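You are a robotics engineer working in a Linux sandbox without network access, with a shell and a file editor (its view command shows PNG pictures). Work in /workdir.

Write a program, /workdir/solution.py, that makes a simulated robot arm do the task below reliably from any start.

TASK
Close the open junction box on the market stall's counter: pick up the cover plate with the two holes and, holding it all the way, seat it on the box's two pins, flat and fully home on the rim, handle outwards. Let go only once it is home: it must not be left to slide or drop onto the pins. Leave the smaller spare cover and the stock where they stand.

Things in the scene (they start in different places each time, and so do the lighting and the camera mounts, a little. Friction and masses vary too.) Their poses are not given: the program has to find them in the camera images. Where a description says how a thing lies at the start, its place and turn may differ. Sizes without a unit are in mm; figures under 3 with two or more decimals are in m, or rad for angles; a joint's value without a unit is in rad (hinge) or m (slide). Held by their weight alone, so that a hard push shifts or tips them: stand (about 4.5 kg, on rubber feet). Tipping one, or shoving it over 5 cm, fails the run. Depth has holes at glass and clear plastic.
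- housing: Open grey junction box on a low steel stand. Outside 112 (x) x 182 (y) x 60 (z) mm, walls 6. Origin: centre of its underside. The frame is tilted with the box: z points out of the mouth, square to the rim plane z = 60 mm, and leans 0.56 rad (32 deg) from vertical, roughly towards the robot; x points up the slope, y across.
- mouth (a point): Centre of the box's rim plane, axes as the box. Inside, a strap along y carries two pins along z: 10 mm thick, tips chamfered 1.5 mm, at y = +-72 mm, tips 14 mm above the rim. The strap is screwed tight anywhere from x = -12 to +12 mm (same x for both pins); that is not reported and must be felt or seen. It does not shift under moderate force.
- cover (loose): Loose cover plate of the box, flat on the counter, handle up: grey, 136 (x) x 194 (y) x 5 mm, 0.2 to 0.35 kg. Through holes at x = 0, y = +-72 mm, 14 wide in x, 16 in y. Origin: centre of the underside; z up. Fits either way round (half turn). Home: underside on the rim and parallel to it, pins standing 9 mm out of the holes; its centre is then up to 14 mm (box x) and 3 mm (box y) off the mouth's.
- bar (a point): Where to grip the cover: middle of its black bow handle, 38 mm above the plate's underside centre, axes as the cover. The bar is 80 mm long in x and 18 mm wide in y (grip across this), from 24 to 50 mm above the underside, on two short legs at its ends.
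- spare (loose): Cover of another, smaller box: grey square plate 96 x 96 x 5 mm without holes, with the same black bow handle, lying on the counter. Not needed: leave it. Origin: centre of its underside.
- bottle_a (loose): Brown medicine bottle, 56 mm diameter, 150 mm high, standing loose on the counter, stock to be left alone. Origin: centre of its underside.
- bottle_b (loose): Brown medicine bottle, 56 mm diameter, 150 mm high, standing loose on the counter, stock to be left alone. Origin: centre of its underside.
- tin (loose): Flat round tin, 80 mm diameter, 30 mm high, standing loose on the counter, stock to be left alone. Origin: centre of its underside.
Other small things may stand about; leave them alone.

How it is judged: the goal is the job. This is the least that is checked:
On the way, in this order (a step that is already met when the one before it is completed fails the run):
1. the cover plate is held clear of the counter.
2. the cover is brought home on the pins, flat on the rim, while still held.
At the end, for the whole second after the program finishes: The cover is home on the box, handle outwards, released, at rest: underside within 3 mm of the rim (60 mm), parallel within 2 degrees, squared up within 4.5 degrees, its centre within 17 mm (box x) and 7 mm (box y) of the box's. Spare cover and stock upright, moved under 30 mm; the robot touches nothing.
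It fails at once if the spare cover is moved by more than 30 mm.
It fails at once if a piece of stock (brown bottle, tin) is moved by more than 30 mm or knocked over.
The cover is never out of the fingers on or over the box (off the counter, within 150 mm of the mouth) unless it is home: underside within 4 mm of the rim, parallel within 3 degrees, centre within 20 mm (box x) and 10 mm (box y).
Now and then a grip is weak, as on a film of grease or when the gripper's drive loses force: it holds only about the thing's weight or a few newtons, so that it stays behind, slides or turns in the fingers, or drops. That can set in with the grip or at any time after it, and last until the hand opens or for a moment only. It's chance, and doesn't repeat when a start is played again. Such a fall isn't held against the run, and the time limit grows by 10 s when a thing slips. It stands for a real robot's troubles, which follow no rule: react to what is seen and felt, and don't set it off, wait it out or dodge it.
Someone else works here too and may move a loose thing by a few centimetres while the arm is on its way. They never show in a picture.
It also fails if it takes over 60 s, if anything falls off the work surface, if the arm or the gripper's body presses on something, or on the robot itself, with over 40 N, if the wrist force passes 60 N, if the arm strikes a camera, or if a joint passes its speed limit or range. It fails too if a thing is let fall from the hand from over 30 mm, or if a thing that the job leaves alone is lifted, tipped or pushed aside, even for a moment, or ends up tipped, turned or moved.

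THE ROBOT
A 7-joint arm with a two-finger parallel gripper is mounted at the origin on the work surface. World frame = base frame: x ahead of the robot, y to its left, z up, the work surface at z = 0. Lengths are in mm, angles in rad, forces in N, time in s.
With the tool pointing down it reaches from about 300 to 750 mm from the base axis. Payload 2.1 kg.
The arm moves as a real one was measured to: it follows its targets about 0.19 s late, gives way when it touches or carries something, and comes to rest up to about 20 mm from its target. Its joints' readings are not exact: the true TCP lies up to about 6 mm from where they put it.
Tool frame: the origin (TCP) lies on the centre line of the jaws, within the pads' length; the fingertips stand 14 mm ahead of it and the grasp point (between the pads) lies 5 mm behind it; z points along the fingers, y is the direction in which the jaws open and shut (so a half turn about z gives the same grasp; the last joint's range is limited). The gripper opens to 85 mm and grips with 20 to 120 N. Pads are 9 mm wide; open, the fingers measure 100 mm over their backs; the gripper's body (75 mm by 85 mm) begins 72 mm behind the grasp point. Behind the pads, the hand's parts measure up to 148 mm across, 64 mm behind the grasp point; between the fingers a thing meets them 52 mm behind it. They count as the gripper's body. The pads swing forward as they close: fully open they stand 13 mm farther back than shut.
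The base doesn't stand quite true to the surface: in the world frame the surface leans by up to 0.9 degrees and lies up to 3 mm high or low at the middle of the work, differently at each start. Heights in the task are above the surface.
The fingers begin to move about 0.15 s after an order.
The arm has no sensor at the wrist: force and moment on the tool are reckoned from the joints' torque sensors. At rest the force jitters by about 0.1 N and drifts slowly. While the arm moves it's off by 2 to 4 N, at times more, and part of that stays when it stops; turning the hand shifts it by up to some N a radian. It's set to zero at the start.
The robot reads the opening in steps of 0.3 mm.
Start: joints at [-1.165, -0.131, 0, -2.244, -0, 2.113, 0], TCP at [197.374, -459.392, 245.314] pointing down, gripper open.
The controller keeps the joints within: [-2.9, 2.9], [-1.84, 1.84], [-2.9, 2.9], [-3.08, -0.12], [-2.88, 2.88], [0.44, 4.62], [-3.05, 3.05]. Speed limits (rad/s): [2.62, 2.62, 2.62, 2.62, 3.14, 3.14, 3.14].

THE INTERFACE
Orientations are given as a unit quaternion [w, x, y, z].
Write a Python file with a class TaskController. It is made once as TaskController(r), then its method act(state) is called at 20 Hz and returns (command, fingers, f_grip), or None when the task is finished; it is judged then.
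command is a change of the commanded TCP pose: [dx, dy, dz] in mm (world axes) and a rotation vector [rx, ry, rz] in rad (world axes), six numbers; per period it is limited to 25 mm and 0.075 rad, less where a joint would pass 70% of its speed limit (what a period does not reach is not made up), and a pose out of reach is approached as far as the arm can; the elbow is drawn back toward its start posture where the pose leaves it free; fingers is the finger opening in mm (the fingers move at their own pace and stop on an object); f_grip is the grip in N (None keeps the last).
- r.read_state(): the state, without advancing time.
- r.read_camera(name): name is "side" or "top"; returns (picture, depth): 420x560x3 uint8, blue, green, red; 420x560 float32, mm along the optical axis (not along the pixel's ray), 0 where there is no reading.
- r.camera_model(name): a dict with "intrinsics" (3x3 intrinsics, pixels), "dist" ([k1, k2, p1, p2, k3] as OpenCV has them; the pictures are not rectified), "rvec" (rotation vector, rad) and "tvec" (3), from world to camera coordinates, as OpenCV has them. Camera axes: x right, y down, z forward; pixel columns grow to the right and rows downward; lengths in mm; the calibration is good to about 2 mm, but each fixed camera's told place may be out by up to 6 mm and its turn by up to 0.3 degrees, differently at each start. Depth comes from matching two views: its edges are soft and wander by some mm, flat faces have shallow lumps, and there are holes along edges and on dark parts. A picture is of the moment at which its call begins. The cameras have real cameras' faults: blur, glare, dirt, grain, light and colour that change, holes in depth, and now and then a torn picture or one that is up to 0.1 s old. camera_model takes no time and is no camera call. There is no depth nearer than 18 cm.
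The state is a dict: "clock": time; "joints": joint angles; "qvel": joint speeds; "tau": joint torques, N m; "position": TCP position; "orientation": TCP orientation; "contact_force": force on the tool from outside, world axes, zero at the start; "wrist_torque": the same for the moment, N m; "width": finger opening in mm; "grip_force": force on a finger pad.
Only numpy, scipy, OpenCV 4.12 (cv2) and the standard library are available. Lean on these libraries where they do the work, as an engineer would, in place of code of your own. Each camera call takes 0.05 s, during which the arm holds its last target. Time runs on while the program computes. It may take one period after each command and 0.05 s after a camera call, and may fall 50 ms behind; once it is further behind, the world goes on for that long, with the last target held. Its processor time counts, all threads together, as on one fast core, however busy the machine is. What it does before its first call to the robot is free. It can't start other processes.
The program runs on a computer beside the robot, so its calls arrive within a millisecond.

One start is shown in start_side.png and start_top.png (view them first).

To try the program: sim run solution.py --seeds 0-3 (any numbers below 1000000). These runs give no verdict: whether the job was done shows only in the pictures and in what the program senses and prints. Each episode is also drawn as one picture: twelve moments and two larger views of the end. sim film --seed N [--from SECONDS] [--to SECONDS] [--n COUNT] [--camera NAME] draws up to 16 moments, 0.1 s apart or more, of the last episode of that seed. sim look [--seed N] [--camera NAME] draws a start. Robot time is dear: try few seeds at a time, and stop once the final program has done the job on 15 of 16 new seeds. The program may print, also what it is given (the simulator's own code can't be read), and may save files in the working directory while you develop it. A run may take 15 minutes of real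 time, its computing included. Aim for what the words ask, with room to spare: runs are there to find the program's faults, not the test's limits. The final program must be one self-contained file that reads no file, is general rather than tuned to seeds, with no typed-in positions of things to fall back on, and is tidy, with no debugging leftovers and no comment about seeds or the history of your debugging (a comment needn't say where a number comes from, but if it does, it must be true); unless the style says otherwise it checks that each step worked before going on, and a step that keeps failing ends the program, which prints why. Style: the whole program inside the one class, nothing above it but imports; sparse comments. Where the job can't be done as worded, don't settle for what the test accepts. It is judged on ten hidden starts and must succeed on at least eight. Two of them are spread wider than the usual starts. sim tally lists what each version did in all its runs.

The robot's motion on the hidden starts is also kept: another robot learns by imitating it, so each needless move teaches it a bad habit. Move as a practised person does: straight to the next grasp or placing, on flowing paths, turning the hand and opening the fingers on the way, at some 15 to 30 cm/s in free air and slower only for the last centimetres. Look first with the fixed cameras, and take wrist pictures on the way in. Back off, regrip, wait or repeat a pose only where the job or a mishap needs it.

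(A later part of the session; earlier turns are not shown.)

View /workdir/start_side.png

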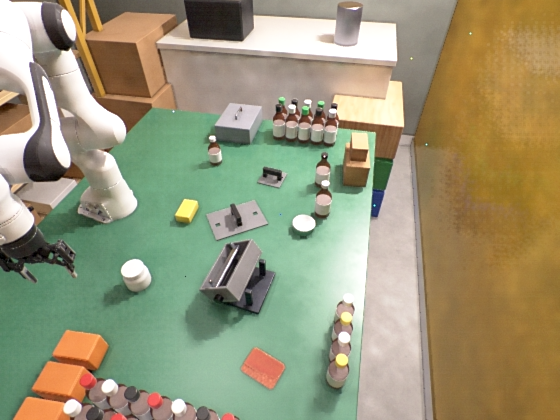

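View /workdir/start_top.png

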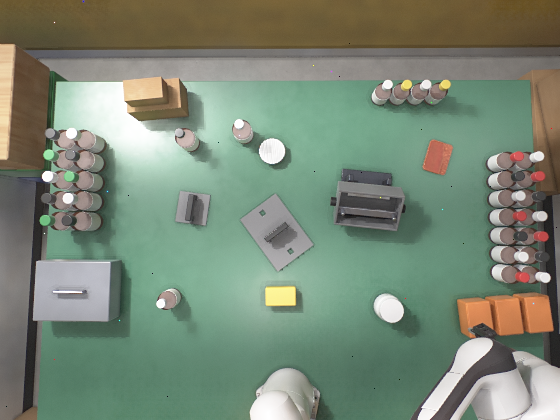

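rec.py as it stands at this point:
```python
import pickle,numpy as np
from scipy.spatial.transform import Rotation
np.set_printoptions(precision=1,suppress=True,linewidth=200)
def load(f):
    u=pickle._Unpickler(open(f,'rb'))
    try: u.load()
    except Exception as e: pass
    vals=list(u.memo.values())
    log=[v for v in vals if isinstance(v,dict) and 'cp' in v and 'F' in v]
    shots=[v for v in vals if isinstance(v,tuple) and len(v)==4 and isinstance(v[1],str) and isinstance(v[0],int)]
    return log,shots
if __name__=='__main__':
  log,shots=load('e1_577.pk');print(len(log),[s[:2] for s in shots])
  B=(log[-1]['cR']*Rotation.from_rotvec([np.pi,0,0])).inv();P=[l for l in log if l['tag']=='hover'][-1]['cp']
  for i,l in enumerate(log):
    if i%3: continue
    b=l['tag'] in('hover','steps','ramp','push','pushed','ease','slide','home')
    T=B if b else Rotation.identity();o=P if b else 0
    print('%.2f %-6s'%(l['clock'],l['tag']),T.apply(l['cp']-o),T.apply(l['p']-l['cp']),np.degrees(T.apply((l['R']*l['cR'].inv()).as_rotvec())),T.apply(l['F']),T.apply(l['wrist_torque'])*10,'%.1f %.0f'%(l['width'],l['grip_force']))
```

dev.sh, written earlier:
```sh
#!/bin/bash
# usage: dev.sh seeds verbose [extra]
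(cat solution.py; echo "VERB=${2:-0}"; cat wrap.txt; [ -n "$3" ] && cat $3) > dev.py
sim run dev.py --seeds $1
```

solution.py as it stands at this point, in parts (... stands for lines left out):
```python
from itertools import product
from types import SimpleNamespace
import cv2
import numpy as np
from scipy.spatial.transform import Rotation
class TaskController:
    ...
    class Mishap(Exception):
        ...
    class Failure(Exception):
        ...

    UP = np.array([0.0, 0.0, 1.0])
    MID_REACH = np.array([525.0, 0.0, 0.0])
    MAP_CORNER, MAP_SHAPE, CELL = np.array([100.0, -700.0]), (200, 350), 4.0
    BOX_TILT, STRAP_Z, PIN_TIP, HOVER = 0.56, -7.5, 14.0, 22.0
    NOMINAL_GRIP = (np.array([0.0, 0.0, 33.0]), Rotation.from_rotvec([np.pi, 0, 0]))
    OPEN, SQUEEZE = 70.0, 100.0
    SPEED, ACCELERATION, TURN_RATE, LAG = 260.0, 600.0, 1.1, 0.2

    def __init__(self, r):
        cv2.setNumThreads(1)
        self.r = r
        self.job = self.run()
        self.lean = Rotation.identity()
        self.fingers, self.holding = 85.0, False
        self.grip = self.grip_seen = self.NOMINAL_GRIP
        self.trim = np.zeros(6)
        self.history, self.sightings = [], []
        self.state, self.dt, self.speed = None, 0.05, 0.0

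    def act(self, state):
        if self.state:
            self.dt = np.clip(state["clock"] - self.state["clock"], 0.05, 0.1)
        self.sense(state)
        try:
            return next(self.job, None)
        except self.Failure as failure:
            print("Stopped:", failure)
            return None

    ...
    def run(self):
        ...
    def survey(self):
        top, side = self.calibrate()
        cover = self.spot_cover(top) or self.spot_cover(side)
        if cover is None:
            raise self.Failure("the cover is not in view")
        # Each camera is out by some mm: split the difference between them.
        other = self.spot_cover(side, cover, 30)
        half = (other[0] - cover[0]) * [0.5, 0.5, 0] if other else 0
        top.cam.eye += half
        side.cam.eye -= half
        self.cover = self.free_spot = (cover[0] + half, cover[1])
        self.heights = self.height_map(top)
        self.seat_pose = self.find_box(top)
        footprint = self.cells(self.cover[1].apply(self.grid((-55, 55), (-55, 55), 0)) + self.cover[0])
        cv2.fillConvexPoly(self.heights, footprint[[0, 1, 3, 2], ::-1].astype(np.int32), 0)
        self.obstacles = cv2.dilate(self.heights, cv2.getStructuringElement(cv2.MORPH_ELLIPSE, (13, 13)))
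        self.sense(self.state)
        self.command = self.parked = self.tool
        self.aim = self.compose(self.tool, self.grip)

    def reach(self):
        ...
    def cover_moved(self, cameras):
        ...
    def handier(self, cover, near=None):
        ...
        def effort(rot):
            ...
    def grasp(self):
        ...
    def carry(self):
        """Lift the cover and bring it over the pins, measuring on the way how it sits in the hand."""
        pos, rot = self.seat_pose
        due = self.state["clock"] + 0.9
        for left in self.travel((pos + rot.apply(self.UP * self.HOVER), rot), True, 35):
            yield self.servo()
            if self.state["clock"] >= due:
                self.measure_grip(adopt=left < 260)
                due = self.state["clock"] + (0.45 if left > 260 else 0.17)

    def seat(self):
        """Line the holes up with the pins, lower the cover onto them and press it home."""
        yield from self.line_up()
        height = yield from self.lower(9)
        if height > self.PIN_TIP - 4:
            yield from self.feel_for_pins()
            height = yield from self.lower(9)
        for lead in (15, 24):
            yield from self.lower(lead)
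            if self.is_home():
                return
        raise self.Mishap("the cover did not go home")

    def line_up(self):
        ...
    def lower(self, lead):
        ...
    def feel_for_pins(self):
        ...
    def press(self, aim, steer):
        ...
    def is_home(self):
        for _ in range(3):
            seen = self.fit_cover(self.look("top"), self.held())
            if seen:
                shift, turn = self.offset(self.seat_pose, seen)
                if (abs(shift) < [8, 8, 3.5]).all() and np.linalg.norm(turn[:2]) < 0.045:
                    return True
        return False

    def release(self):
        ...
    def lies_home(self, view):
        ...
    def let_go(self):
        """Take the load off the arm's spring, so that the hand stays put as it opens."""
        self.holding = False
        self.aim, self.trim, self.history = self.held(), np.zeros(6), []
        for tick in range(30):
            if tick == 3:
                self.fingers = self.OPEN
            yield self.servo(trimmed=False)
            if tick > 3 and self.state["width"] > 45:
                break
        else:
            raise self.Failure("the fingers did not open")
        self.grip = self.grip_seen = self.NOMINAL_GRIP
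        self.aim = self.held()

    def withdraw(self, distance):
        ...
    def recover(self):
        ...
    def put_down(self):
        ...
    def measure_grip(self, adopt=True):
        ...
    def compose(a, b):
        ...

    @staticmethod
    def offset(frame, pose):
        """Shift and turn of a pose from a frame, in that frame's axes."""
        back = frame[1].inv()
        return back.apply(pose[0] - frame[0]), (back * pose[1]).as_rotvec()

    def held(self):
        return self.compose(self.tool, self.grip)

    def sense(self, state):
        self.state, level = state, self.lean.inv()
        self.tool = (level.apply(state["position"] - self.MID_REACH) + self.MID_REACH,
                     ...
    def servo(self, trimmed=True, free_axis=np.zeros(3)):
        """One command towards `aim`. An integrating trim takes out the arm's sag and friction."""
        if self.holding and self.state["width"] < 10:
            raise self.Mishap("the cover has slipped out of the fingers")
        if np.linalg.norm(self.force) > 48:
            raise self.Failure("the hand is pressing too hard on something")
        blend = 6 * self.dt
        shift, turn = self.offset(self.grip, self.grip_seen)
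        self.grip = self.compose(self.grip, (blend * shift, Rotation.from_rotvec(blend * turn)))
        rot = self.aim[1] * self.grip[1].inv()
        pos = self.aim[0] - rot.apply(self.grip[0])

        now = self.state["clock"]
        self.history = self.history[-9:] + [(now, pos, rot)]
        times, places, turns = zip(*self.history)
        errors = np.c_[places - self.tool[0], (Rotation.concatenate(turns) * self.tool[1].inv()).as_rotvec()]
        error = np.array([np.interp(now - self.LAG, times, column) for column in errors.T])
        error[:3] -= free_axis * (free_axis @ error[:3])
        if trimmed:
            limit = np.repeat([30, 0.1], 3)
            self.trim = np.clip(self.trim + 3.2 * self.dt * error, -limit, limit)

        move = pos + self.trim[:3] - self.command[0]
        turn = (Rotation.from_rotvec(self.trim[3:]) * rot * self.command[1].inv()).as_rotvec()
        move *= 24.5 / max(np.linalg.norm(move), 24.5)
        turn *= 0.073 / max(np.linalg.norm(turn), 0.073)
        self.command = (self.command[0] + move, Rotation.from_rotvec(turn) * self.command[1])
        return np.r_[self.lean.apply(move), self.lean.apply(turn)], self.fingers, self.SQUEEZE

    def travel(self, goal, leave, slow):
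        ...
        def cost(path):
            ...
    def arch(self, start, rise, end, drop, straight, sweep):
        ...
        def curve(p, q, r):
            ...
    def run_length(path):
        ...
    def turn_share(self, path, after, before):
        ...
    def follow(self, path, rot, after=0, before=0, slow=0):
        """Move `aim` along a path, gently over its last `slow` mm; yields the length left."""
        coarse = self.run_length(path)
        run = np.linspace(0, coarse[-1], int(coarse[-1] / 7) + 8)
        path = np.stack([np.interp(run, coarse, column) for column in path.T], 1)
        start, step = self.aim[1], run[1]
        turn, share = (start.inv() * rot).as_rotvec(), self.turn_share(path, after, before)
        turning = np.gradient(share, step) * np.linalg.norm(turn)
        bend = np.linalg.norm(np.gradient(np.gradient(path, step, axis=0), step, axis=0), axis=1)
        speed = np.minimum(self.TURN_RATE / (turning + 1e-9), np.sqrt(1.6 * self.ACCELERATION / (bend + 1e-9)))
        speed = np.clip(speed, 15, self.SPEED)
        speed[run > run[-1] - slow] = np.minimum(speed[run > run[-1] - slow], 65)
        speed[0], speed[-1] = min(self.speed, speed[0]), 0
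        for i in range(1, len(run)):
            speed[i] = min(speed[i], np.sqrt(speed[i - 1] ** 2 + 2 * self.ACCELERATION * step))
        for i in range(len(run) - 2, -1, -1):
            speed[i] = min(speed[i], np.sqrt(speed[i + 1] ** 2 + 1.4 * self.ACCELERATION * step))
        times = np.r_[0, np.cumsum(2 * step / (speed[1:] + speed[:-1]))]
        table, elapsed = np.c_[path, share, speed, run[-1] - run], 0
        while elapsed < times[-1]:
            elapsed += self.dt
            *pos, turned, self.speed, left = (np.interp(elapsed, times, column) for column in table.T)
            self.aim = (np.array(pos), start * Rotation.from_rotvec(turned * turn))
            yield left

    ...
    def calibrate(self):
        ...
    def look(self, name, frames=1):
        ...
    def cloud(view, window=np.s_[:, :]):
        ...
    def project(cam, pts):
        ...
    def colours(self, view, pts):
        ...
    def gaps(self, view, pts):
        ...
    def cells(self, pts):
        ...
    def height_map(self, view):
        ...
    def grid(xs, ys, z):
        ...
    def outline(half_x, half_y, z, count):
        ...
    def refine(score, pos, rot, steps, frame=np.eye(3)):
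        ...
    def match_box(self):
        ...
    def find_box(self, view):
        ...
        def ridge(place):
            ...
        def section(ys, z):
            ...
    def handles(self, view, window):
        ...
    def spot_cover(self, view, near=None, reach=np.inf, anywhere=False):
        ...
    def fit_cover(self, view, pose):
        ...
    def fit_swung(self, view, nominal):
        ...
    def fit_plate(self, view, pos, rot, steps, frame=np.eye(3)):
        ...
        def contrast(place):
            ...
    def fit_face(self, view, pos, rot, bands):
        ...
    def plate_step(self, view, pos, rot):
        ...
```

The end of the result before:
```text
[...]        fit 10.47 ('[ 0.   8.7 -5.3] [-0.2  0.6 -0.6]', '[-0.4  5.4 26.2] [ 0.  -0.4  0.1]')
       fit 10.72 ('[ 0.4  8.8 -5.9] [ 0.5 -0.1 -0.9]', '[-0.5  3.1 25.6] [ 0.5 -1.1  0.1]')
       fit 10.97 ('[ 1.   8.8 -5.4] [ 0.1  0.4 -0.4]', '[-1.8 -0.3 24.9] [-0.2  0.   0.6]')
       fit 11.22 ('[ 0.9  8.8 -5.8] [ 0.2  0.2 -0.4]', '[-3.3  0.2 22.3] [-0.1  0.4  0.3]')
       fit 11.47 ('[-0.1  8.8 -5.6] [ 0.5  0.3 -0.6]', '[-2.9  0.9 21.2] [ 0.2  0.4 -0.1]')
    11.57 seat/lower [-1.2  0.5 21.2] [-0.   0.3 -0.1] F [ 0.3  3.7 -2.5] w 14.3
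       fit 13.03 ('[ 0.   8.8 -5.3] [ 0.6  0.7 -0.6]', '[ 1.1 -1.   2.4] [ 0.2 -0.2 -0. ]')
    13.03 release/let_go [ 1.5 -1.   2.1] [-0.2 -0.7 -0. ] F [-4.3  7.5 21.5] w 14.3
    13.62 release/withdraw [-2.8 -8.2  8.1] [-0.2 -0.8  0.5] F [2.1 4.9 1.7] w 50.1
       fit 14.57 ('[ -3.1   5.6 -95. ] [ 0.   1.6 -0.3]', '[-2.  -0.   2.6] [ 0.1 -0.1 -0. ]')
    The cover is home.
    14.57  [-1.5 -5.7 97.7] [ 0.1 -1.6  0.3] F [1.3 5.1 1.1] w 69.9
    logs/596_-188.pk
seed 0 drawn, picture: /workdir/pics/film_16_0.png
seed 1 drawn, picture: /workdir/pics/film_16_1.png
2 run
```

```bash
cd /workdir; cat > fit.py <<'E'
from rec import *
from scipy.optimize import least_squares
for f in('e1_577.pk','e1_593.pk'):
  log,_=load(f);log=[l for l in log if l['tag'] in('over','over2','down','close','lift','carry','hover')]
  t=np.array([l['clock'] for l in log]);t[0]=t[1]-.05;U=np.array([l['cp'] for l in log]);X=np.array([l['p'] for l in log]);held=np.array([l['tag'] in('lift','carry','hover') for l in log])
  T=np.arange(t[0],t[-1]+.01,.005)
  def sim(q,u):
    d,w,z=q;uu=np.interp(T-d,np.c_[t,t+.0499].ravel(),np.repeat(u,2))
    from scipy.signal import lsim
    return np.interp(t,T,lsim(([w*w],[1,2*z*w,w*w]),uu-u[0],T-T[0])[1])+u[0]
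  for ax in range(3):
    def res(q):
      m=sim(q[:3],U[:,ax]);return m-q[3]*np.tanh(np.gradient(m,t)/10)+q[4]+q[5]*held-X[:,ax]
    r=least_squares(res,[.05,12,.8,2,0,0],loss='soft_l1',f_scale=2,bounds=([0,1,.1,0,-30,-30],[.3,60,3,20,30,30]));print(f,ax,np.array2string(r.x,precision=3),'lag %.3f'%(r.x[0]+2*r.x[2]/r.x[1]),'rms %.1f'%r.fun.std())
import pickle
log=pickle.load(open('logs/596_-188.pk','rb'))[0]
for l in log[60:110:2]+log[150:260:2]: print('%.2f'%l['clock'],l['ph'],l['aim'][0],l['held'][0],l['trim'][:3],l['rel'][0],l['F'],l['width'])
E
python3 fit.py
```

```text
e1_577.pk 0 [ 0.055 12.418  1.148  2.283 -1.113  0.302] lag 0.240 rms 6.2
e1_577.pk 1 [ 0.06  11.339  0.749  7.8   -5.719  4.954] lag 0.192 rms 3.9
e1_577.pk 2 [ 0.     6.01   0.608  1.034 -3.257 -8.535] lag 0.202 rms 2.7
e1_593.pk 0 [ 0.01  25.925  1.688 10.117 -0.882  0.519] lag 0.140 rms 5.2
e1_593.pk 1 [ 0.05  11.273  0.85   2.093 -4.129  2.504] lag 0.201 rms 3.3
e1_593.pk 2 [ 0.05   7.311  0.593  0.966 -2.651 -7.639] lag 0.212 rms 2.1
3.42 reach [491.4 241.4  94.7] [478.8 190.7 105.9] [12.5 16.2 -5. ] [-104.1  376.1   75.9] [-0.5  9.3 -0.5] 69.948
3.52 reach [497.9 265.8  88.8] [483.1 214.2 101.3] [13.3 16.6 -5.6] [-103.4  399.8   70.1] [ 1.8  7.4 -2.1] 69.948
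3.62 reach [505.  289.8  81.6] [490.4 237.5  96.9] [13.8 17.8 -6.3] [-100.1  423.3   62.9] [-0.3  5.  -1.5] 69.948
3.77 reach [516.4 323.   66.7] [501.9 279.7  88.3] [13.6 17.6 -7.7] [-95.9 465.8  50.1] [-1.4  8.4 -0.9] 69.948
3.92 reach [524.4 343.8  46.3] [512.6 314.2  76.5] [13.8 17.1 -9.5] [-94.  500.6  35. ] [2.7 7.3 0.8] 69.948
4.03 reach [525.6 346.7  31.2] [519.  335.1  66.1] [ 14.1  16.5 -11.2] [-94.6 521.6  23.1] [-2.4  6.6  1.3] 69.948
4.12 reach [525.6 346.7  19.5] [525.6 350.9  51.8] [ 13.9  14.6 -13. ] [-97.1 537.6   7.6] [0.7 6.  0.9] 69.948
4.22 reach [525.6 346.7  11.7] [528.5 359.4  32.2] [ 12.9  11.1 -13.8] [-105.1  546.2  -10.3] [ 0.   8.  -0.5] 69.948
4.33 reach [525.6 346.7   5.9] [527.8 359.2  12.5] [ 11.9   6.9 -12.2] [-116.2  546.   -26.7] [-2.4  8.2  0.5] 69.948
4.42 reach [525.6 346.7   2.7] [528.1 355.6  -2. ] [10.8  3.5 -8.3] [-123.6  542.4  -39.2] [-2.2  4.6 -0.8] 69.948
4.53 reach [525.6 346.7   0. ] [530.8 351.8  -9.5] [ 9.1  1.4 -3.4] [-125.2  538.7  -47. ] [-1.5  6.5 -2.2] 69.948
4.62 grasp [525.6 346.7   0. ] [534.6 349.5 -11.4] [6.3 0.2 1.3] [-123.   536.5  -50.7] [-0.5  5.9  0.8] 69.948
4.72 grasp [525.6 346.7   0. ] [537.  348.4 -11.4] [ 2.7 -0.6  5.2] [-120.8  535.5  -52. ] [-1.3  7.4 -0.3] 69.948
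4.83 grasp [525.6 346.7   0. ] [537.  347.3  -9.1] [-0.9 -1.   8.3] [-119.6  534.4  -50.1] [0.7 7.7 0.7] 69.948
4.92 grasp [525.6 346.7   0. ] [534.8 346.5  -5.2] [-4.  -1.2 10.3] [-119.4  533.5  -45.5] [-0.8  5.7  0.1] 69.948
5.03 grasp [525.6 346.7   0. ] [531.  346.2  -0.6] [-5.9 -1.1 10.8] [-120.2  533.1  -39.7] [ 0.7  6.6 -0.3] 69.948
5.12 grasp [525.6 346.7   0. ] [527.  346.1   3.3] [-6.5 -1.1 10.1] [-121.5  532.9  -34.2] [1.5 7.9 1.2] 69.948
5.22 grasp [525.6 346.7   0. ] [523.7 345.8   5.7] [-6.  -0.9  8.4] [-123.   532.5  -30.5] [1.3 8.7 1. ] 69.948
5.33 grasp [525.6 346.7   0. ] [521.8 345.3   6.2] [-4.8 -0.5  6.4] [-124.3  531.9  -29. ] [0.6 8.9 1.1] 56.724000000000004
5.42 grasp [525.6 346.7   0. ] [521.1 344.4   5.3] [-4.1 -0.3  5.5] [-125.3  531.   -29.4] [0.5 7.2 1.5] 41.76
5.53 grasp [525.6 346.7   0. ] [522.2 342.9   4.8] [-4.1 -0.3  5.5] [-124.7  529.6  -30.4] [1.  7.  1.5] 26.448
5.62 carry [525.6 346.7   2.2] [523.2 342.2   5.3] [-3.7  0.4  4.6] [-123.5  528.9  -30.6] [-1.1  6.9  1.4] 14.267999999999999
5.72 carry [525.6 346.7   6.8] [523.  342.2   5.1] [-2.9  1.8  3. ] [-123.8  528.9  -30.7] [0.2 6.2 4. ] 14.267999999999999
5.83 carry [525.6 346.7  18.8] [523.  342.2   5.1] [-2.   3.2  1.7] [-123.8  528.9  -30.6] [0.  6.  2.4] 14.267999999999999
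5.92 carry [525.6 345.3  36.7] [523.1 342.7   5.4] [-1.2  4.6  1.8] [-123.6  529.3  -30.4] [-2.2  7.   0.9] 14.267999999999999
8.32 carry [ 561.4 -187.9  153. ] [ 531.2 -178.7  181.5] [ 10.3 -16.1  11.7] [-10.7   8.4 106.6] [0.3 3.4 0. ] 14.267999999999999
8.47 carry [ 568.5 -188.1  141.8] [ 540.2 -194.9  174.4] [ 19.3 -12.8   5.1] [-6.4 -7.5 95.6] [-0.8  3.1  0.8] 14.267999999999999
8.62 carry [ 573.6 -188.3  133.6] [ 553.9 -195.5  160.2] [26.6 -8.7 -1.9] [-2.4 -7.8 76.2] [-1.5  5.3  1. ] 14.267999999999999
8.72 carry [ 577.1 -188.4  128. ] [ 564.  -193.4  150.1] [29.4 -6.7 -5.5] [ 0.8 -5.4 62.4] [-1.9  5.  -1.8] 14.267999999999999
8.88 carry [ 581.9 -188.5  120.4] [ 579.3 -189.6  135.2] [28.6 -5.7 -8.2] [ 5.7 -1.2 41.7] [-0.7  4.7 -0.2] 14.267999999999999
9.03 carry [ 584.5 -188.6  116.3] [ 589.9 -185.7  119.7] [24.5 -7.  -7.8] [ 6.3  3.  23. ] [-0.6  3.2 -2.7] 14.267999999999999
9.12 seat/line_up [ 585.  -188.6  115.5] [ 592.6 -187.2  110.9] [21.2 -8.1 -5.8] [ 4.   1.6 14.1] [-0.5  2.8  0.4] 14.267999999999999
9.32 seat/line_up [ 585.  -188.6  115.5] [ 591.1 -192.5  102.5] [16.5 -6.7  1.7] [-1.6 -3.8  7.7] [-0.1  8.3  0.6] 14.267999999999999
9.43 seat/line_up [ 585.  -188.6  115.5] [ 591.4 -192.6  102.2] [14.2 -5.5  5.7] [-1.5 -3.8  7.3] [-0.8  6.8 -1.6] 14.267999999999999
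9.57 seat/line_up [ 585.  -188.6  115.5] [ 591.5 -192.1  105.1] [10.7 -3.7 10.8] [ 0.2 -3.3  9.7] [-0.1  7.4 -1.3] 14.267999999999999
9.68 seat/line_up [ 585.  -188.6  115.5] [ 591.5 -191.8  108.9] [ 8.4 -2.5 13.1] [ 2.1 -3.1 12.9] [-0.3  5.8 -1.9] 14.267999999999999
9.82 seat/line_up [ 585.  -188.6  115.5] [ 588.7 -191.5  113.8] [ 6.2 -0.8 14.4] [ 2.3 -2.8 18.6] [-1.7  4.2 -0.6] 14.267999999999999
9.93 seat/line_up [ 585.  -188.6  115.5] [ 587.1 -191.1  117.7] [ 5.4  0.2 14. ] [ 3.  -2.4 22.7] [-2.6  3.9 -0.7] 14.267999999999999
10.07 seat/line_up [ 585.  -188.6  115.5] [ 585.2 -187.9  121.1] [ 5.3  0.7 11.8] [ 3.2  0.7 26.7] [-0.2  3.3 -1.2] 14.267999999999999
10.18 seat/line_up [ 585.  -188.6  115.5] [ 584.3 -185.7  121.6] [ 5.6  0.2 10. ] [ 2.6  2.9 27.6] [ 1.2  3.5 -1.4] 14.267999999999999
10.32 seat/line_up [ 585.  -188.6  115.5] [ 583.5 -183.8  120.1] [ 6.3 -1.6  7.7] [ 1.1  4.7 26.7] [ 0.   3.5 -0.9] 14.267999999999999
10.43 seat/line_up [ 585.  -188.6  115.5] [ 583.1 -182.9  119.1] [ 7.  -3.3  6.6] [ 0.3  5.6 26.2] [ 0.3  4.  -0.8] 14.267999999999999
10.57 seat/line_up [ 585.  -188.6  115.5] [ 583.  -183.6  118.8] [ 8.1 -5.7  5.2] [ 0.   4.9 25.9] [ 0.7  4.9 -1.3] 14.267999999999999
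10.68 seat/line_up [ 585.  -188.6  115.5] [ 582.8 -184.7  118.7] [ 8.8 -7.1  4.2] [-0.3  3.8 25.9] [ 0.2  4.4 -1.7] 14.267999999999999
10.82 seat/line_up [ 585.  -188.6  115.5] [ 582.1 -187.1  117.9] [10.2 -8.   3. ] [-1.1  1.4 25.6] [ 1.5  4.8 -1.7] 14.267999999999999
10.93 seat/line_up [ 585.  -188.6  115.5] [ 581.6 -188.3  117. ] [11.3 -8.2  2.5] [-2.   0.2 25.1] [ 0.2  4.6 -2.5] 14.267999999999999
11.07 seat/line_up [ 585.  -188.6  115.5] [ 581.7 -189.   115.7] [13.  -8.   2.3] [-2.7 -0.5 23.9] [ 1.   5.7 -2.3] 14.267999999999999
11.18 seat/line_up [ 585.  -188.6  115.5] [ 581.8 -188.7  114.7] [14.1 -8.   2.5] [-3.1 -0.1 23. ] [ 0.5  4.8 -1.9] 14.267999999999999
11.32 seat/line_up [ 585.  -188.6  115.5] [ 582.5 -187.7  113.8] [15.3 -8.3  3.2] [-3.   0.8 21.9] [-0.4  3.7 -2.1] 14.267999999999999
11.43 seat/line_up [ 585.  -188.6  115.5] [ 583.3 -187.6  113.8] [15.9 -8.6  3.8] [-2.4  1.  21.5] [ 0.1  3.5 -2. ] 14.267999999999999
11.57 seat/lower [ 586.8 -188.7  112.5] [ 584.4 -188.1  114.2] [16.2 -9.   4.1] [-1.2  0.5 21.2] [ 0.3  3.7 -2.5] 14.267999999999999
11.68 seat/lower [ 588.7 -188.7  109.5] [ 585.1 -188.5  114.7] [16.3 -9.1  4.1] [-0.3  0.1 21.3] [-0.6  3.3 -2.3] 14.267999999999999
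11.78 seat/lower [ 590.5 -188.8  106.6] [ 586.  -188.8  114.4] [16.2 -9.   4. ] [ 0.3 -0.1 20.5] [-1.6  3.6 -2.6] 14.267999999999999
11.88 seat/lower [ 591.8 -188.8  104.6] [ 587.6 -188.7  112.6] [16.  -9.   3.9] [ 0.7 -0.  18.1] [-1.   2.3 -2. ] 14.267999999999999
11.97 seat/lower [ 593.6 -188.9  101.8] [ 589.2 -188.5  109.6] [15.8 -9.1  3.8] [ 0.5  0.2 14.8] [-0.   3.1 -1.1] 14.267999999999999
12.07 seat/lower [ 595.4 -188.9   98.8] [ 590.7 -188.4  106.4] [15.7 -9.2  3.8] [-0.   0.3 11.3] [ 0.4  3.  -0.7] 14.267999999999999
12.18 seat/lower [ 597.3 -189.    95.8] [ 592.1 -188.5  103.2] [15.7 -9.2  3.8] [-0.5  0.3  7.8] [-0.4  4.  -2.2] 14.267999999999999
12.28 seat/lower [ 599.1 -189.    93. ] [ 593.7 -188.6  100.3] [15.7 -9.2  3.8] [-0.7  0.3  4.5] [-0.7  4.5  0.1] 14.267999999999999
12.38 seat/lower [ 600.2 -189.    91.2] [ 595.3 -189.2   98.7] [15.7 -9.2  3.8] [-0.2 -0.3  2.3] [-2.3  4.4  6. ] 14.267999999999999
12.47 seat/lower [ 600.2 -189.    91.2] [ 596.  -189.4   99.2] [15.7 -9.2  3.8] [ 0.7 -0.5  2.3] [-1.9  5.2  8.5] 14.267999999999999
12.57 seat/lower [ 600.2 -189.    91.1] [ 596.2 -189.6   99.3] [15.7 -9.2  3.8] [ 1.  -0.7  2.3] [-2.1  6.  10.4] 14.267999999999999
12.68 seat/lower [ 601.2 -189.1   89.6] [ 596.4 -189.7   99.3] [15.7 -9.2  3.8] [ 1.1 -0.8  2.2] [-2.5  7.1 14.4] 14.267999999999999
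12.78 seat/lower [ 603.  -189.1   86.7] [ 596.5 -189.9   99.4] [15.7 -9.2  3.8] [ 1.3 -0.9  2.2] [-3.6  7.1 16.3] 14.267999999999999
12.88 seat/lower [ 603.5 -189.1   85.9] [ 596.6 -189.9   99.4] [15.7 -9.2  3.8] [ 1.4 -1.   2.2] [-3.9  7.4 18.4] 14.267999999999999
12.97 seat/lower [ 603.5 -189.1   85.9] [ 596.7 -189.9   99.4] [15.7 -9.2  3.8] [ 1.5 -1.   2.2] [-3.9  7.6 20. ] 14.267999999999999
13.12 release/let_go [ 596.8 -189.9   99.4] [ 596.9 -190.    99.5] [0. 0. 0.] [ 1.6 -1.1  2.1] [-4.3  7.5 21. ] 14.267999999999999
13.22 release/let_go [ 596.8 -189.9   99.4] [ 596.4 -190.1   99.7] [0. 0. 0.] [ 1.3 -1.1  2.5] [0.8 4.9 6.7] 14.267999999999999
13.32 release/let_go [ 596.8 -189.9   99.4] [ 594.  -189.6   98.4] [0. 0. 0.] [-1.4 -0.8  2.7] [1.2 5.3 1.8] 14.267999999999999
13.43 release/let_go [ 596.8 -189.9   99.4] [ 593.6 -189.2   98. ] [0. 0. 0.] [-1.9 -0.3  2.6] [2.1 4.4 2.1] 20.184
13.53 release/let_go [ 596.8 -189.9   99.4] [ 593.4 -188.6   97.8] [0. 0. 0.] [-2.3  0.3  2.5] [2.6 5.2 2.1] 35.147999999999996
13.62 release/withdraw [ 588.8 -196.9  103.7] [ 589.8 -196.9  102.2] [ 0.5 -0.2  0.3] [-2.8 -8.2  8.1] [2.1 4.9 1.7] 50.112
13.72 release/withdraw [ 586.  -196.8  108. ] [ 589.8 -196.9  102.1] [ 1.6 -0.7  0.9] [-2.8 -8.1  8. ] [2.1 5.2 1.6] 65.076
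13.82 release/withdraw [ 579.6 -196.6  118. ] [ 588.6 -196.8  102. ] [ 2.2 -1.   1.4] [-3.9 -8.1  8.6] [ 2.   5.7 -0.4] 69.948
13.93 release/withdraw [ 570.1 -196.2  132.7] [ 586.6 -197.6  103.9] [ 2.1 -0.8  2.5] [-4.6 -8.9 11.2] [-0.8  5.3 -1.4] 69.948
14.03 release/withdraw [ 561.4 -195.9  146. ] [ 584.  -199.   110.5] [ 1.  -0.2  4.6] [ -3.2 -10.5  18.1] [-0.1  4.7 -0.4] 69.948
14.12 release/withdraw [ 555.1 -195.7  155.8] [ 580.  -200.4  123. ] [-1.8  0.9  7.5] [  0.  -11.9  30.8] [-0.2  4.9  0.8] 69.948
14.22 release/withdraw [ 551.2 -195.6  161.9] [ 573.8 -199.6  139.3] [-5.6  2.  10. ] [  3.5 -11.3  47.9] [2.1 5.4 0.4] 69.948
14.32 release/withdraw [ 549.6 -195.5  164.4] [ 565.5 -197.8  155.9] [-9.2  2.7 10.6] [ 5.2 -9.8 66.5] [0.6 4.3 1.2] 69.948
14.43 release/withdraw [ 549.1 -195.5  165.2] [ 555.9 -195.9  169.2] [-11.1   2.9   8.9] [ 4.1 -8.1 82.9] [ 0.7  5.  -0.2] 69.948
14.53 release/withdraw [ 549.1 -195.5  165.2] [ 547. -194.  177.] [-10.6   2.6   5.3] [ 0.6 -6.5 94.3] [0.1 5.  1.4] 69.948
```

```bash
cd /workdir; cat > tune.py <<'E'
import numpy as np, itertools
G=np.array(list(itertools.product((0,.3,.6,1,1.5),(1.5,2.5,3.5,5,7),(0,.05,.1,.15,.22),(7,9),(.75,.95))))
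kp,ki,kd,wm,zm=G.T
def run(w,z,f,d,aim,sag):
    n=len(G);x=np.zeros(n);v=np.zeros(n);m=np.zeros(n);mv=np.zeros(n);I=np.zeros(n);ep=np.zeros(n);U=[np.zeros(n)]*int(d/.005);X=[]
    for k,a in enumerate(aim):
        e=m-x;I+=ki*e*.05;u=a+I+kp*e+kd*(e-ep)/.05;ep=e;X.append(x.copy())
        for j in range(10):
            U.append(u);uu=U.pop(0)
            v+=.005*(w*w*(uu-x+sag[k])-2*z*w*v);v=np.sign(v)*np.maximum(abs(v)-.005*w*w*f,0);x+=.005*v
            mv+=.005*(wm*wm*((aim[k-1] if k else 0)-m)-2*zm*wm*mv);m+=.005*mv
    return np.array(X)
vel=np.r_[np.arange(0,260,30),[260]*20,np.arange(260,65,-21),[65]*8,44,22,[0]*30];a1=np.cumsum(vel)*.05
tot=0;out=[]
for w,z,f,d in((6,.6,1.5,.02),(7.3,.6,2,.05),(11,.75,5,.06),(12,1.1,5,.055),(9,.6,3,.06),(14,.6,1,.06)):
    X=run(w,z,f,d,a1,np.minimum(np.arange(len(a1))*.1,6));E=X-a1[-1];o=E.max(0);s=abs(E[-24:]).mean(0)
    Y=abs(run(w,z,f,d,np.full(50,3.),np.zeros(50))-3);tot=tot+np.maximum(o,0)*.3+s+Y[10:].mean(0);out.append(np.c_[o,s,Y[10:].mean(0)])
np.set_printoptions(precision=2,suppress=True,linewidth=200)
for i in np.argsort(tot)[:10]:print(G[i],tot[i].round(1),np.array([o[i] for o in out]).ravel().round(1))
E
python3 tune.py
```

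```text
[0.6  7.   0.1  9.   0.95] 3.6 [-0.1  0.2  0.1  0.1  0.4  0.   0.1  0.4  0.3  0.2  0.3  0.4  0.1  0.5  0.1  0.   0.5  0.1]
[1.   7.   0.05 9.   0.95] 4.0 [-0.2  0.2  0.2  0.2  0.6  0.1 -0.   0.4  0.1  0.2  0.3  0.1  0.4  0.8  0.1  0.   0.6  0.1]
[1.   5.   0.05 7.   0.75] 4.3 [ 0.   0.1  0.1  0.2  0.4  0.   0.2  0.4  0.2  1.   0.9  0.2  0.3  0.6  0.1 -0.   0.6  0.1]
[0.6  5.   0.05 9.   0.95] 4.6 [-0.   0.5  0.1  0.1  0.6  0.1  0.   0.6  0.2  0.3  0.4  0.3  0.   0.7  0.1 -0.   0.9  0.1]
[0.6  5.   0.1  7.   0.75] 4.7 [0.1 0.2 0.1 0.2 0.2 0.1 0.4 0.5 0.3 1.1 1.  0.4 0.2 0.4 0.1 0.2 0.5 0.1]
[0.6  5.   0.1  9.   0.95] 4.9 [0.1 0.6 0.1 0.1 0.6 0.1 0.1 0.6 0.3 0.3 0.4 0.4 0.1 0.7 0.1 0.  0.9 0.1]
[0.3  7.   0.1  9.   0.95] 4.9 [0.3 0.5 0.2 0.  0.2 0.2 0.1 0.4 0.5 0.2 0.3 0.6 0.2 0.5 0.3 0.3 0.7 0.1]
[1.   5.   0.05 9.   0.95] 5.1 [-0.   0.6  0.  -0.   0.7  0.1 -0.   0.7  0.2  0.2  0.3  0.2 -0.1  0.9  0.1 -0.1  1.2  0.1]
[0.3  5.   0.05 9.   0.95] 5.2 [0.  0.3 0.2 0.1 0.4 0.2 0.2 0.6 0.5 0.4 0.4 0.6 0.2 0.7 0.2 0.1 0.9 0.1]
[0.6  7.   0.05 9.   0.95] 5.2 [ 0.7  0.4  0.2 -0.3  0.4  0.2  0.2  0.6  0.2  0.3  0.4  0.4  0.5  0.9  0.2  0.1  0.6  0.1]
```

```bash
cd /workdir; cat > ed.py <<'E'
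s=open('solution.py').read()
def rep(a,b):
    global s
    assert s.count(a)==1,(s.count(a),a)
    s=s.replace(a,b)
def between(a,b,new):
    global s
    i=s.index(a);j=s.index(b,i);s=s[:i]+new+s[j:]
def save(): open('solution.py','w').write(s)
E
python3 - <<'E'
import ed
from ed import *
between("        now = self.state[\"clock\"]\n        self.history","        move = pos + self.trim",'''        # The arm follows late, so it is compared with a smoothed copy of its target.
        lead, share = (pos, rot), self.dt / (self.dt + self.LAG / 3)
        for i, stage in enumerate(self.expected):
            lead = self.expected[i] = self.towards(stage, lead, share)
        error = np.r_[lead[0] - self.tool[0], (lead[1] * self.tool[1].inv()).as_rotvec()]
        error[:3] -= free_axis * (free_axis @ error[:3])
        if trimmed:
            limit = np.repeat([35, 0.1], 3)
            self.integral = np.clip(self.integral + 4.5 * self.dt * error, -limit, limit)
            self.trim = self.integral + 0.5 * error + 0.07 * (error - self.error) / self.dt
        self.error = error

''')
between("        blend = 6 * self.dt","        rot = self.aim[1] * self.grip","        self.grip = self.towards(self.grip, self.grip_seen, 6 * self.dt)\n")
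rep("    def held(self):",'''    def towards(self, pose, goal, share):
        shift, turn = self.offset(pose, goal)
        return self.compose(pose, (share * shift, Rotation.from_rotvec(share * turn)))

    def relax(self):
        """Aim at where the hand now is, with no trim."""
        self.aim, self.expected, self.speed = self.held(), [self.tool] * 3, 0.0
        self.trim = self.integral = self.error = np.zeros(6)

    def held(self):''')
rep("        self.aim, self.trim, self.history = self.held(), np.zeros(6), []\n","        self.relax()\n")
rep("        self.aim = self.compose(self.tool, self.grip)\n","        self.relax()\n")
rep("        self.trim = np.zeros(6)\n        self.history, self.sightings = [], []\n        self.state, self.dt, self.speed = None, 0.05, 0.0","        self.state, self.dt = None, self.PERIOD")
rep('self.state["clock"], 0.05, 0.1)','self.state["clock"], self.PERIOD, 2 * self.PERIOD)')
rep("SPEED, ACCELERATION, TURN_RATE, LAG = 260.0, 600.0, 1.1, 0.2","PERIOD, LAG = 0.05, 0.24\n    SPEED, ACCELERATION, TURN_RATE = 275.0, 600.0, 1.1")
rep("elapsed += self.dt","elapsed += self.PERIOD")
rep("24.5 / max(np.linalg.norm(move), 24.5)","18 / max(np.linalg.norm(move), 18)")
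rep("0.073 / max(np.linalg.norm(turn), 0.073)","0.065 / max(np.linalg.norm(turn), 0.065)")
rep("        self.grip = self.grip_seen = self.NOMINAL_GRIP\n        self.aim = self.held()","        self.grip = self.grip_seen = self.NOMINAL_GRIP\n        self.relax()")
rep("for lead in (15, 24)","for lead in (13, 22)")
rep("[8, 8, 3.5]","[8, 8, 4.5]")
rep("(0.45 if left > 260 else 0.17)","(0.52 if left > 260 else 0.22)")
save()
E
sed -i 's/^        s.ph=ph/        s.ph=ph\n        if st["clock"]>TMAX: o=None/' wrap.txt; sed -i 's/echo "VERB=${2:-0}"/echo "VERB=${2:-0};TMAX=58"/' dev.sh
./dev.sh 0-3 0
cat > show.py <<'E'
import pickle,sys,numpy as np
np.set_printoptions(precision=1,suppress=True,linewidth=200)
log=pickle.load(open(sys.argv[1],'rb'))[0]
for l in log[::int(sys.argv[4]) if len(sys.argv)>4 else 2]:
  if float(sys.argv[2])<l['clock']<float(sys.argv[3]): print('%.2f'%l['clock'],l['ph'],l['aim'][0],l['held'][0],'tr',l['trim'][:3],'rel',l['rel'][0],np.degrees(l['rel'][1]),'F',l['F'],'%.1f %.0f'%(l['width'],l['grip_force']))
E
```

```text
seed 0: ran (16.92 s, 0.12 s of it while the program computed)
  peaks (forces smoothed over 0.04 s; joint_speed as a share of its limit): {'wrist_N': 7.35, 'joint_speed': 0.55}
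  printed:
    0.00 reach [ 196.2 -455.7  213.6] err [-0.7 -2.1  0.3] w 85.3 g 0
    4.92 grasp [502.  428.9   5.9] err [ 2.6 -4.9  5.9] w 69.9 g 0
    5.77 carry [500.9 435.3  -0.6] err [ 1.5  1.5 -2.9] w 15.0 g 98
    10.62 seat/line_up [-1.8  1.  25.7] [0. 0. 0.] F [-5.1 -1.4 -3.4] w 15.0
    11.82 seat/lower [ 0.1 -0.8 20.6] [-0.1  0.   0. ] F [-5.3 -1.2 -4.7] w 15.0
    14.02 release/let_go [0.9 0.4 1.5] [0.  0.1 0. ] F [-8.9 -2.9  5.8] w 15.0
    14.62 release/withdraw [-2.3 -2.8 -1.1] [-0.4  0.2  0.5] F [-3.4 -3.6 -1.4] w 51.2
    The cover is home.
    15.57  [-7.3 -1.2 76.5] [-0.3  0.3  0.4] F [-3.1 -2.9 -2.5] w 69.9
    logs/572_-377.pk
seed 1: ran (13.73 s, 0.13 s of it while the program computed)
  peaks (forces smoothed over 0.04 s; joint_speed as a share of its limit): {'wrist_N': 20.57, 'joint_speed': 0.47}
  printed:
    0.00 reach [ 193.8 -457.7  205.6] err [-0.9 -2.   0.3] w 85.3 g 0
    4.68 grasp [526.9 341.9   5.9] err [ 1.3 -4.7  5.9] w 69.9 g 0
    5.53 carry [527.4 347.    1. ] err [ 1.8  0.3 -1.2] w 14.6 g 100
    9.43 seat/lower [-0.1 -0.  26.8] [0.3 0.  0.1] F [-1.2  3.5 -1.3] w 14.3
    10.83 release/let_go [3.1 0.3 2.2] [ 0.2 -1.  -0. ] F [-3.6  7.5 18.8] w 14.6
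    11.43 release/withdraw [ 7.3 -6.6  4.5] [-0.3 -2.1  0.3] F [1.6 3.3 0.2] w 50.5
    The cover is home.
    12.38  [ 0.9 -4.7 83.1] [-0.3 -2.4  0.2] F [0.3 3.6 1.6] w 69.9
    logs/596_-188.pk
seed 2: ran (13.02 s, 0.12 s of it while the program computed)
  peaks (forces smoothed over 0.04 s; joint_speed as a share of its limit): {'wrist_N': 48.35, 'joint_speed': 0.48}; upsets: ['cover was moved 19 mm at 3.3 s']
  printed:
    0.00 reach [ 198.2 -455.6  216.9] err [-0.7 -2.1  0.4] w 85.3 g 0
       moved 3.52 [17.  -9.1  0. ] dist [ -22.8 -121.    99.3]
    4.67 grasp [482.4 317.2   8.2] err [ 0.6 -2.5  8.2] w 69.9 g 0
    5.38 carry [482.9 320.1   2. ] err [ 1.1  0.4 -0.2] w 14.6 g 99
    9.88 seat/line_up [-1.   3.6 27.9] [ 0.2  0.  -0.1] F [-3.2  0.3 -3.8] w 14.6
    10.03 seat/lower [-0.3  0.6 24.5] [ 0.2  0.  -0.3] F [-2.  -0.5 -2.6] w 14.6
    Stopped: the hand is pressing too hard on something
    11.72  [ 1.7 -3.1  1.6] [-1.9 -0.3  1.3] F [-8.5  5.4 47.8] w 14.6
    logs/412_-389.pk
seed 3: stopped at 8.40 s: the arm or the gripper's body pressed on something with over 40 N (8.4 s, 0.12 s of it while the program computed)
  peaks (forces smoothed over 0.04 s; joint_speed as a share of its limit): {'wrist_N': 6.22, 'joint_speed': 0.6}; upsets: ['cover was moved 25 mm at 3.0 s']
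  printed:
    0.00 reach [ 200.  -457.9  214.7] err [-0.8 -2.   0.3] w 85.3 g 0
       moved 3.27 [-12.7  21.6   0. ] dist [ -54.4 -198.4  113.3]
    4.77 grasp [517.9 363.4   8.5] err [ 2.  -5.1  8.5] w 69.9 g 0
    5.52 carry [516.7 369.5   0.5] err [ 0.8  1.  -1.7] w 14.6 g 99
seed 0 drawn, picture: /workdir/pics/film_20_0.png
seed 1 drawn, picture: /workdir/pics/film_20_1.png
seed 2 drawn, picture: /workdir/pics/film_20_2.png
seed 3 drawn, picture: /workdir/pics/film_20_3.png
4 run
```

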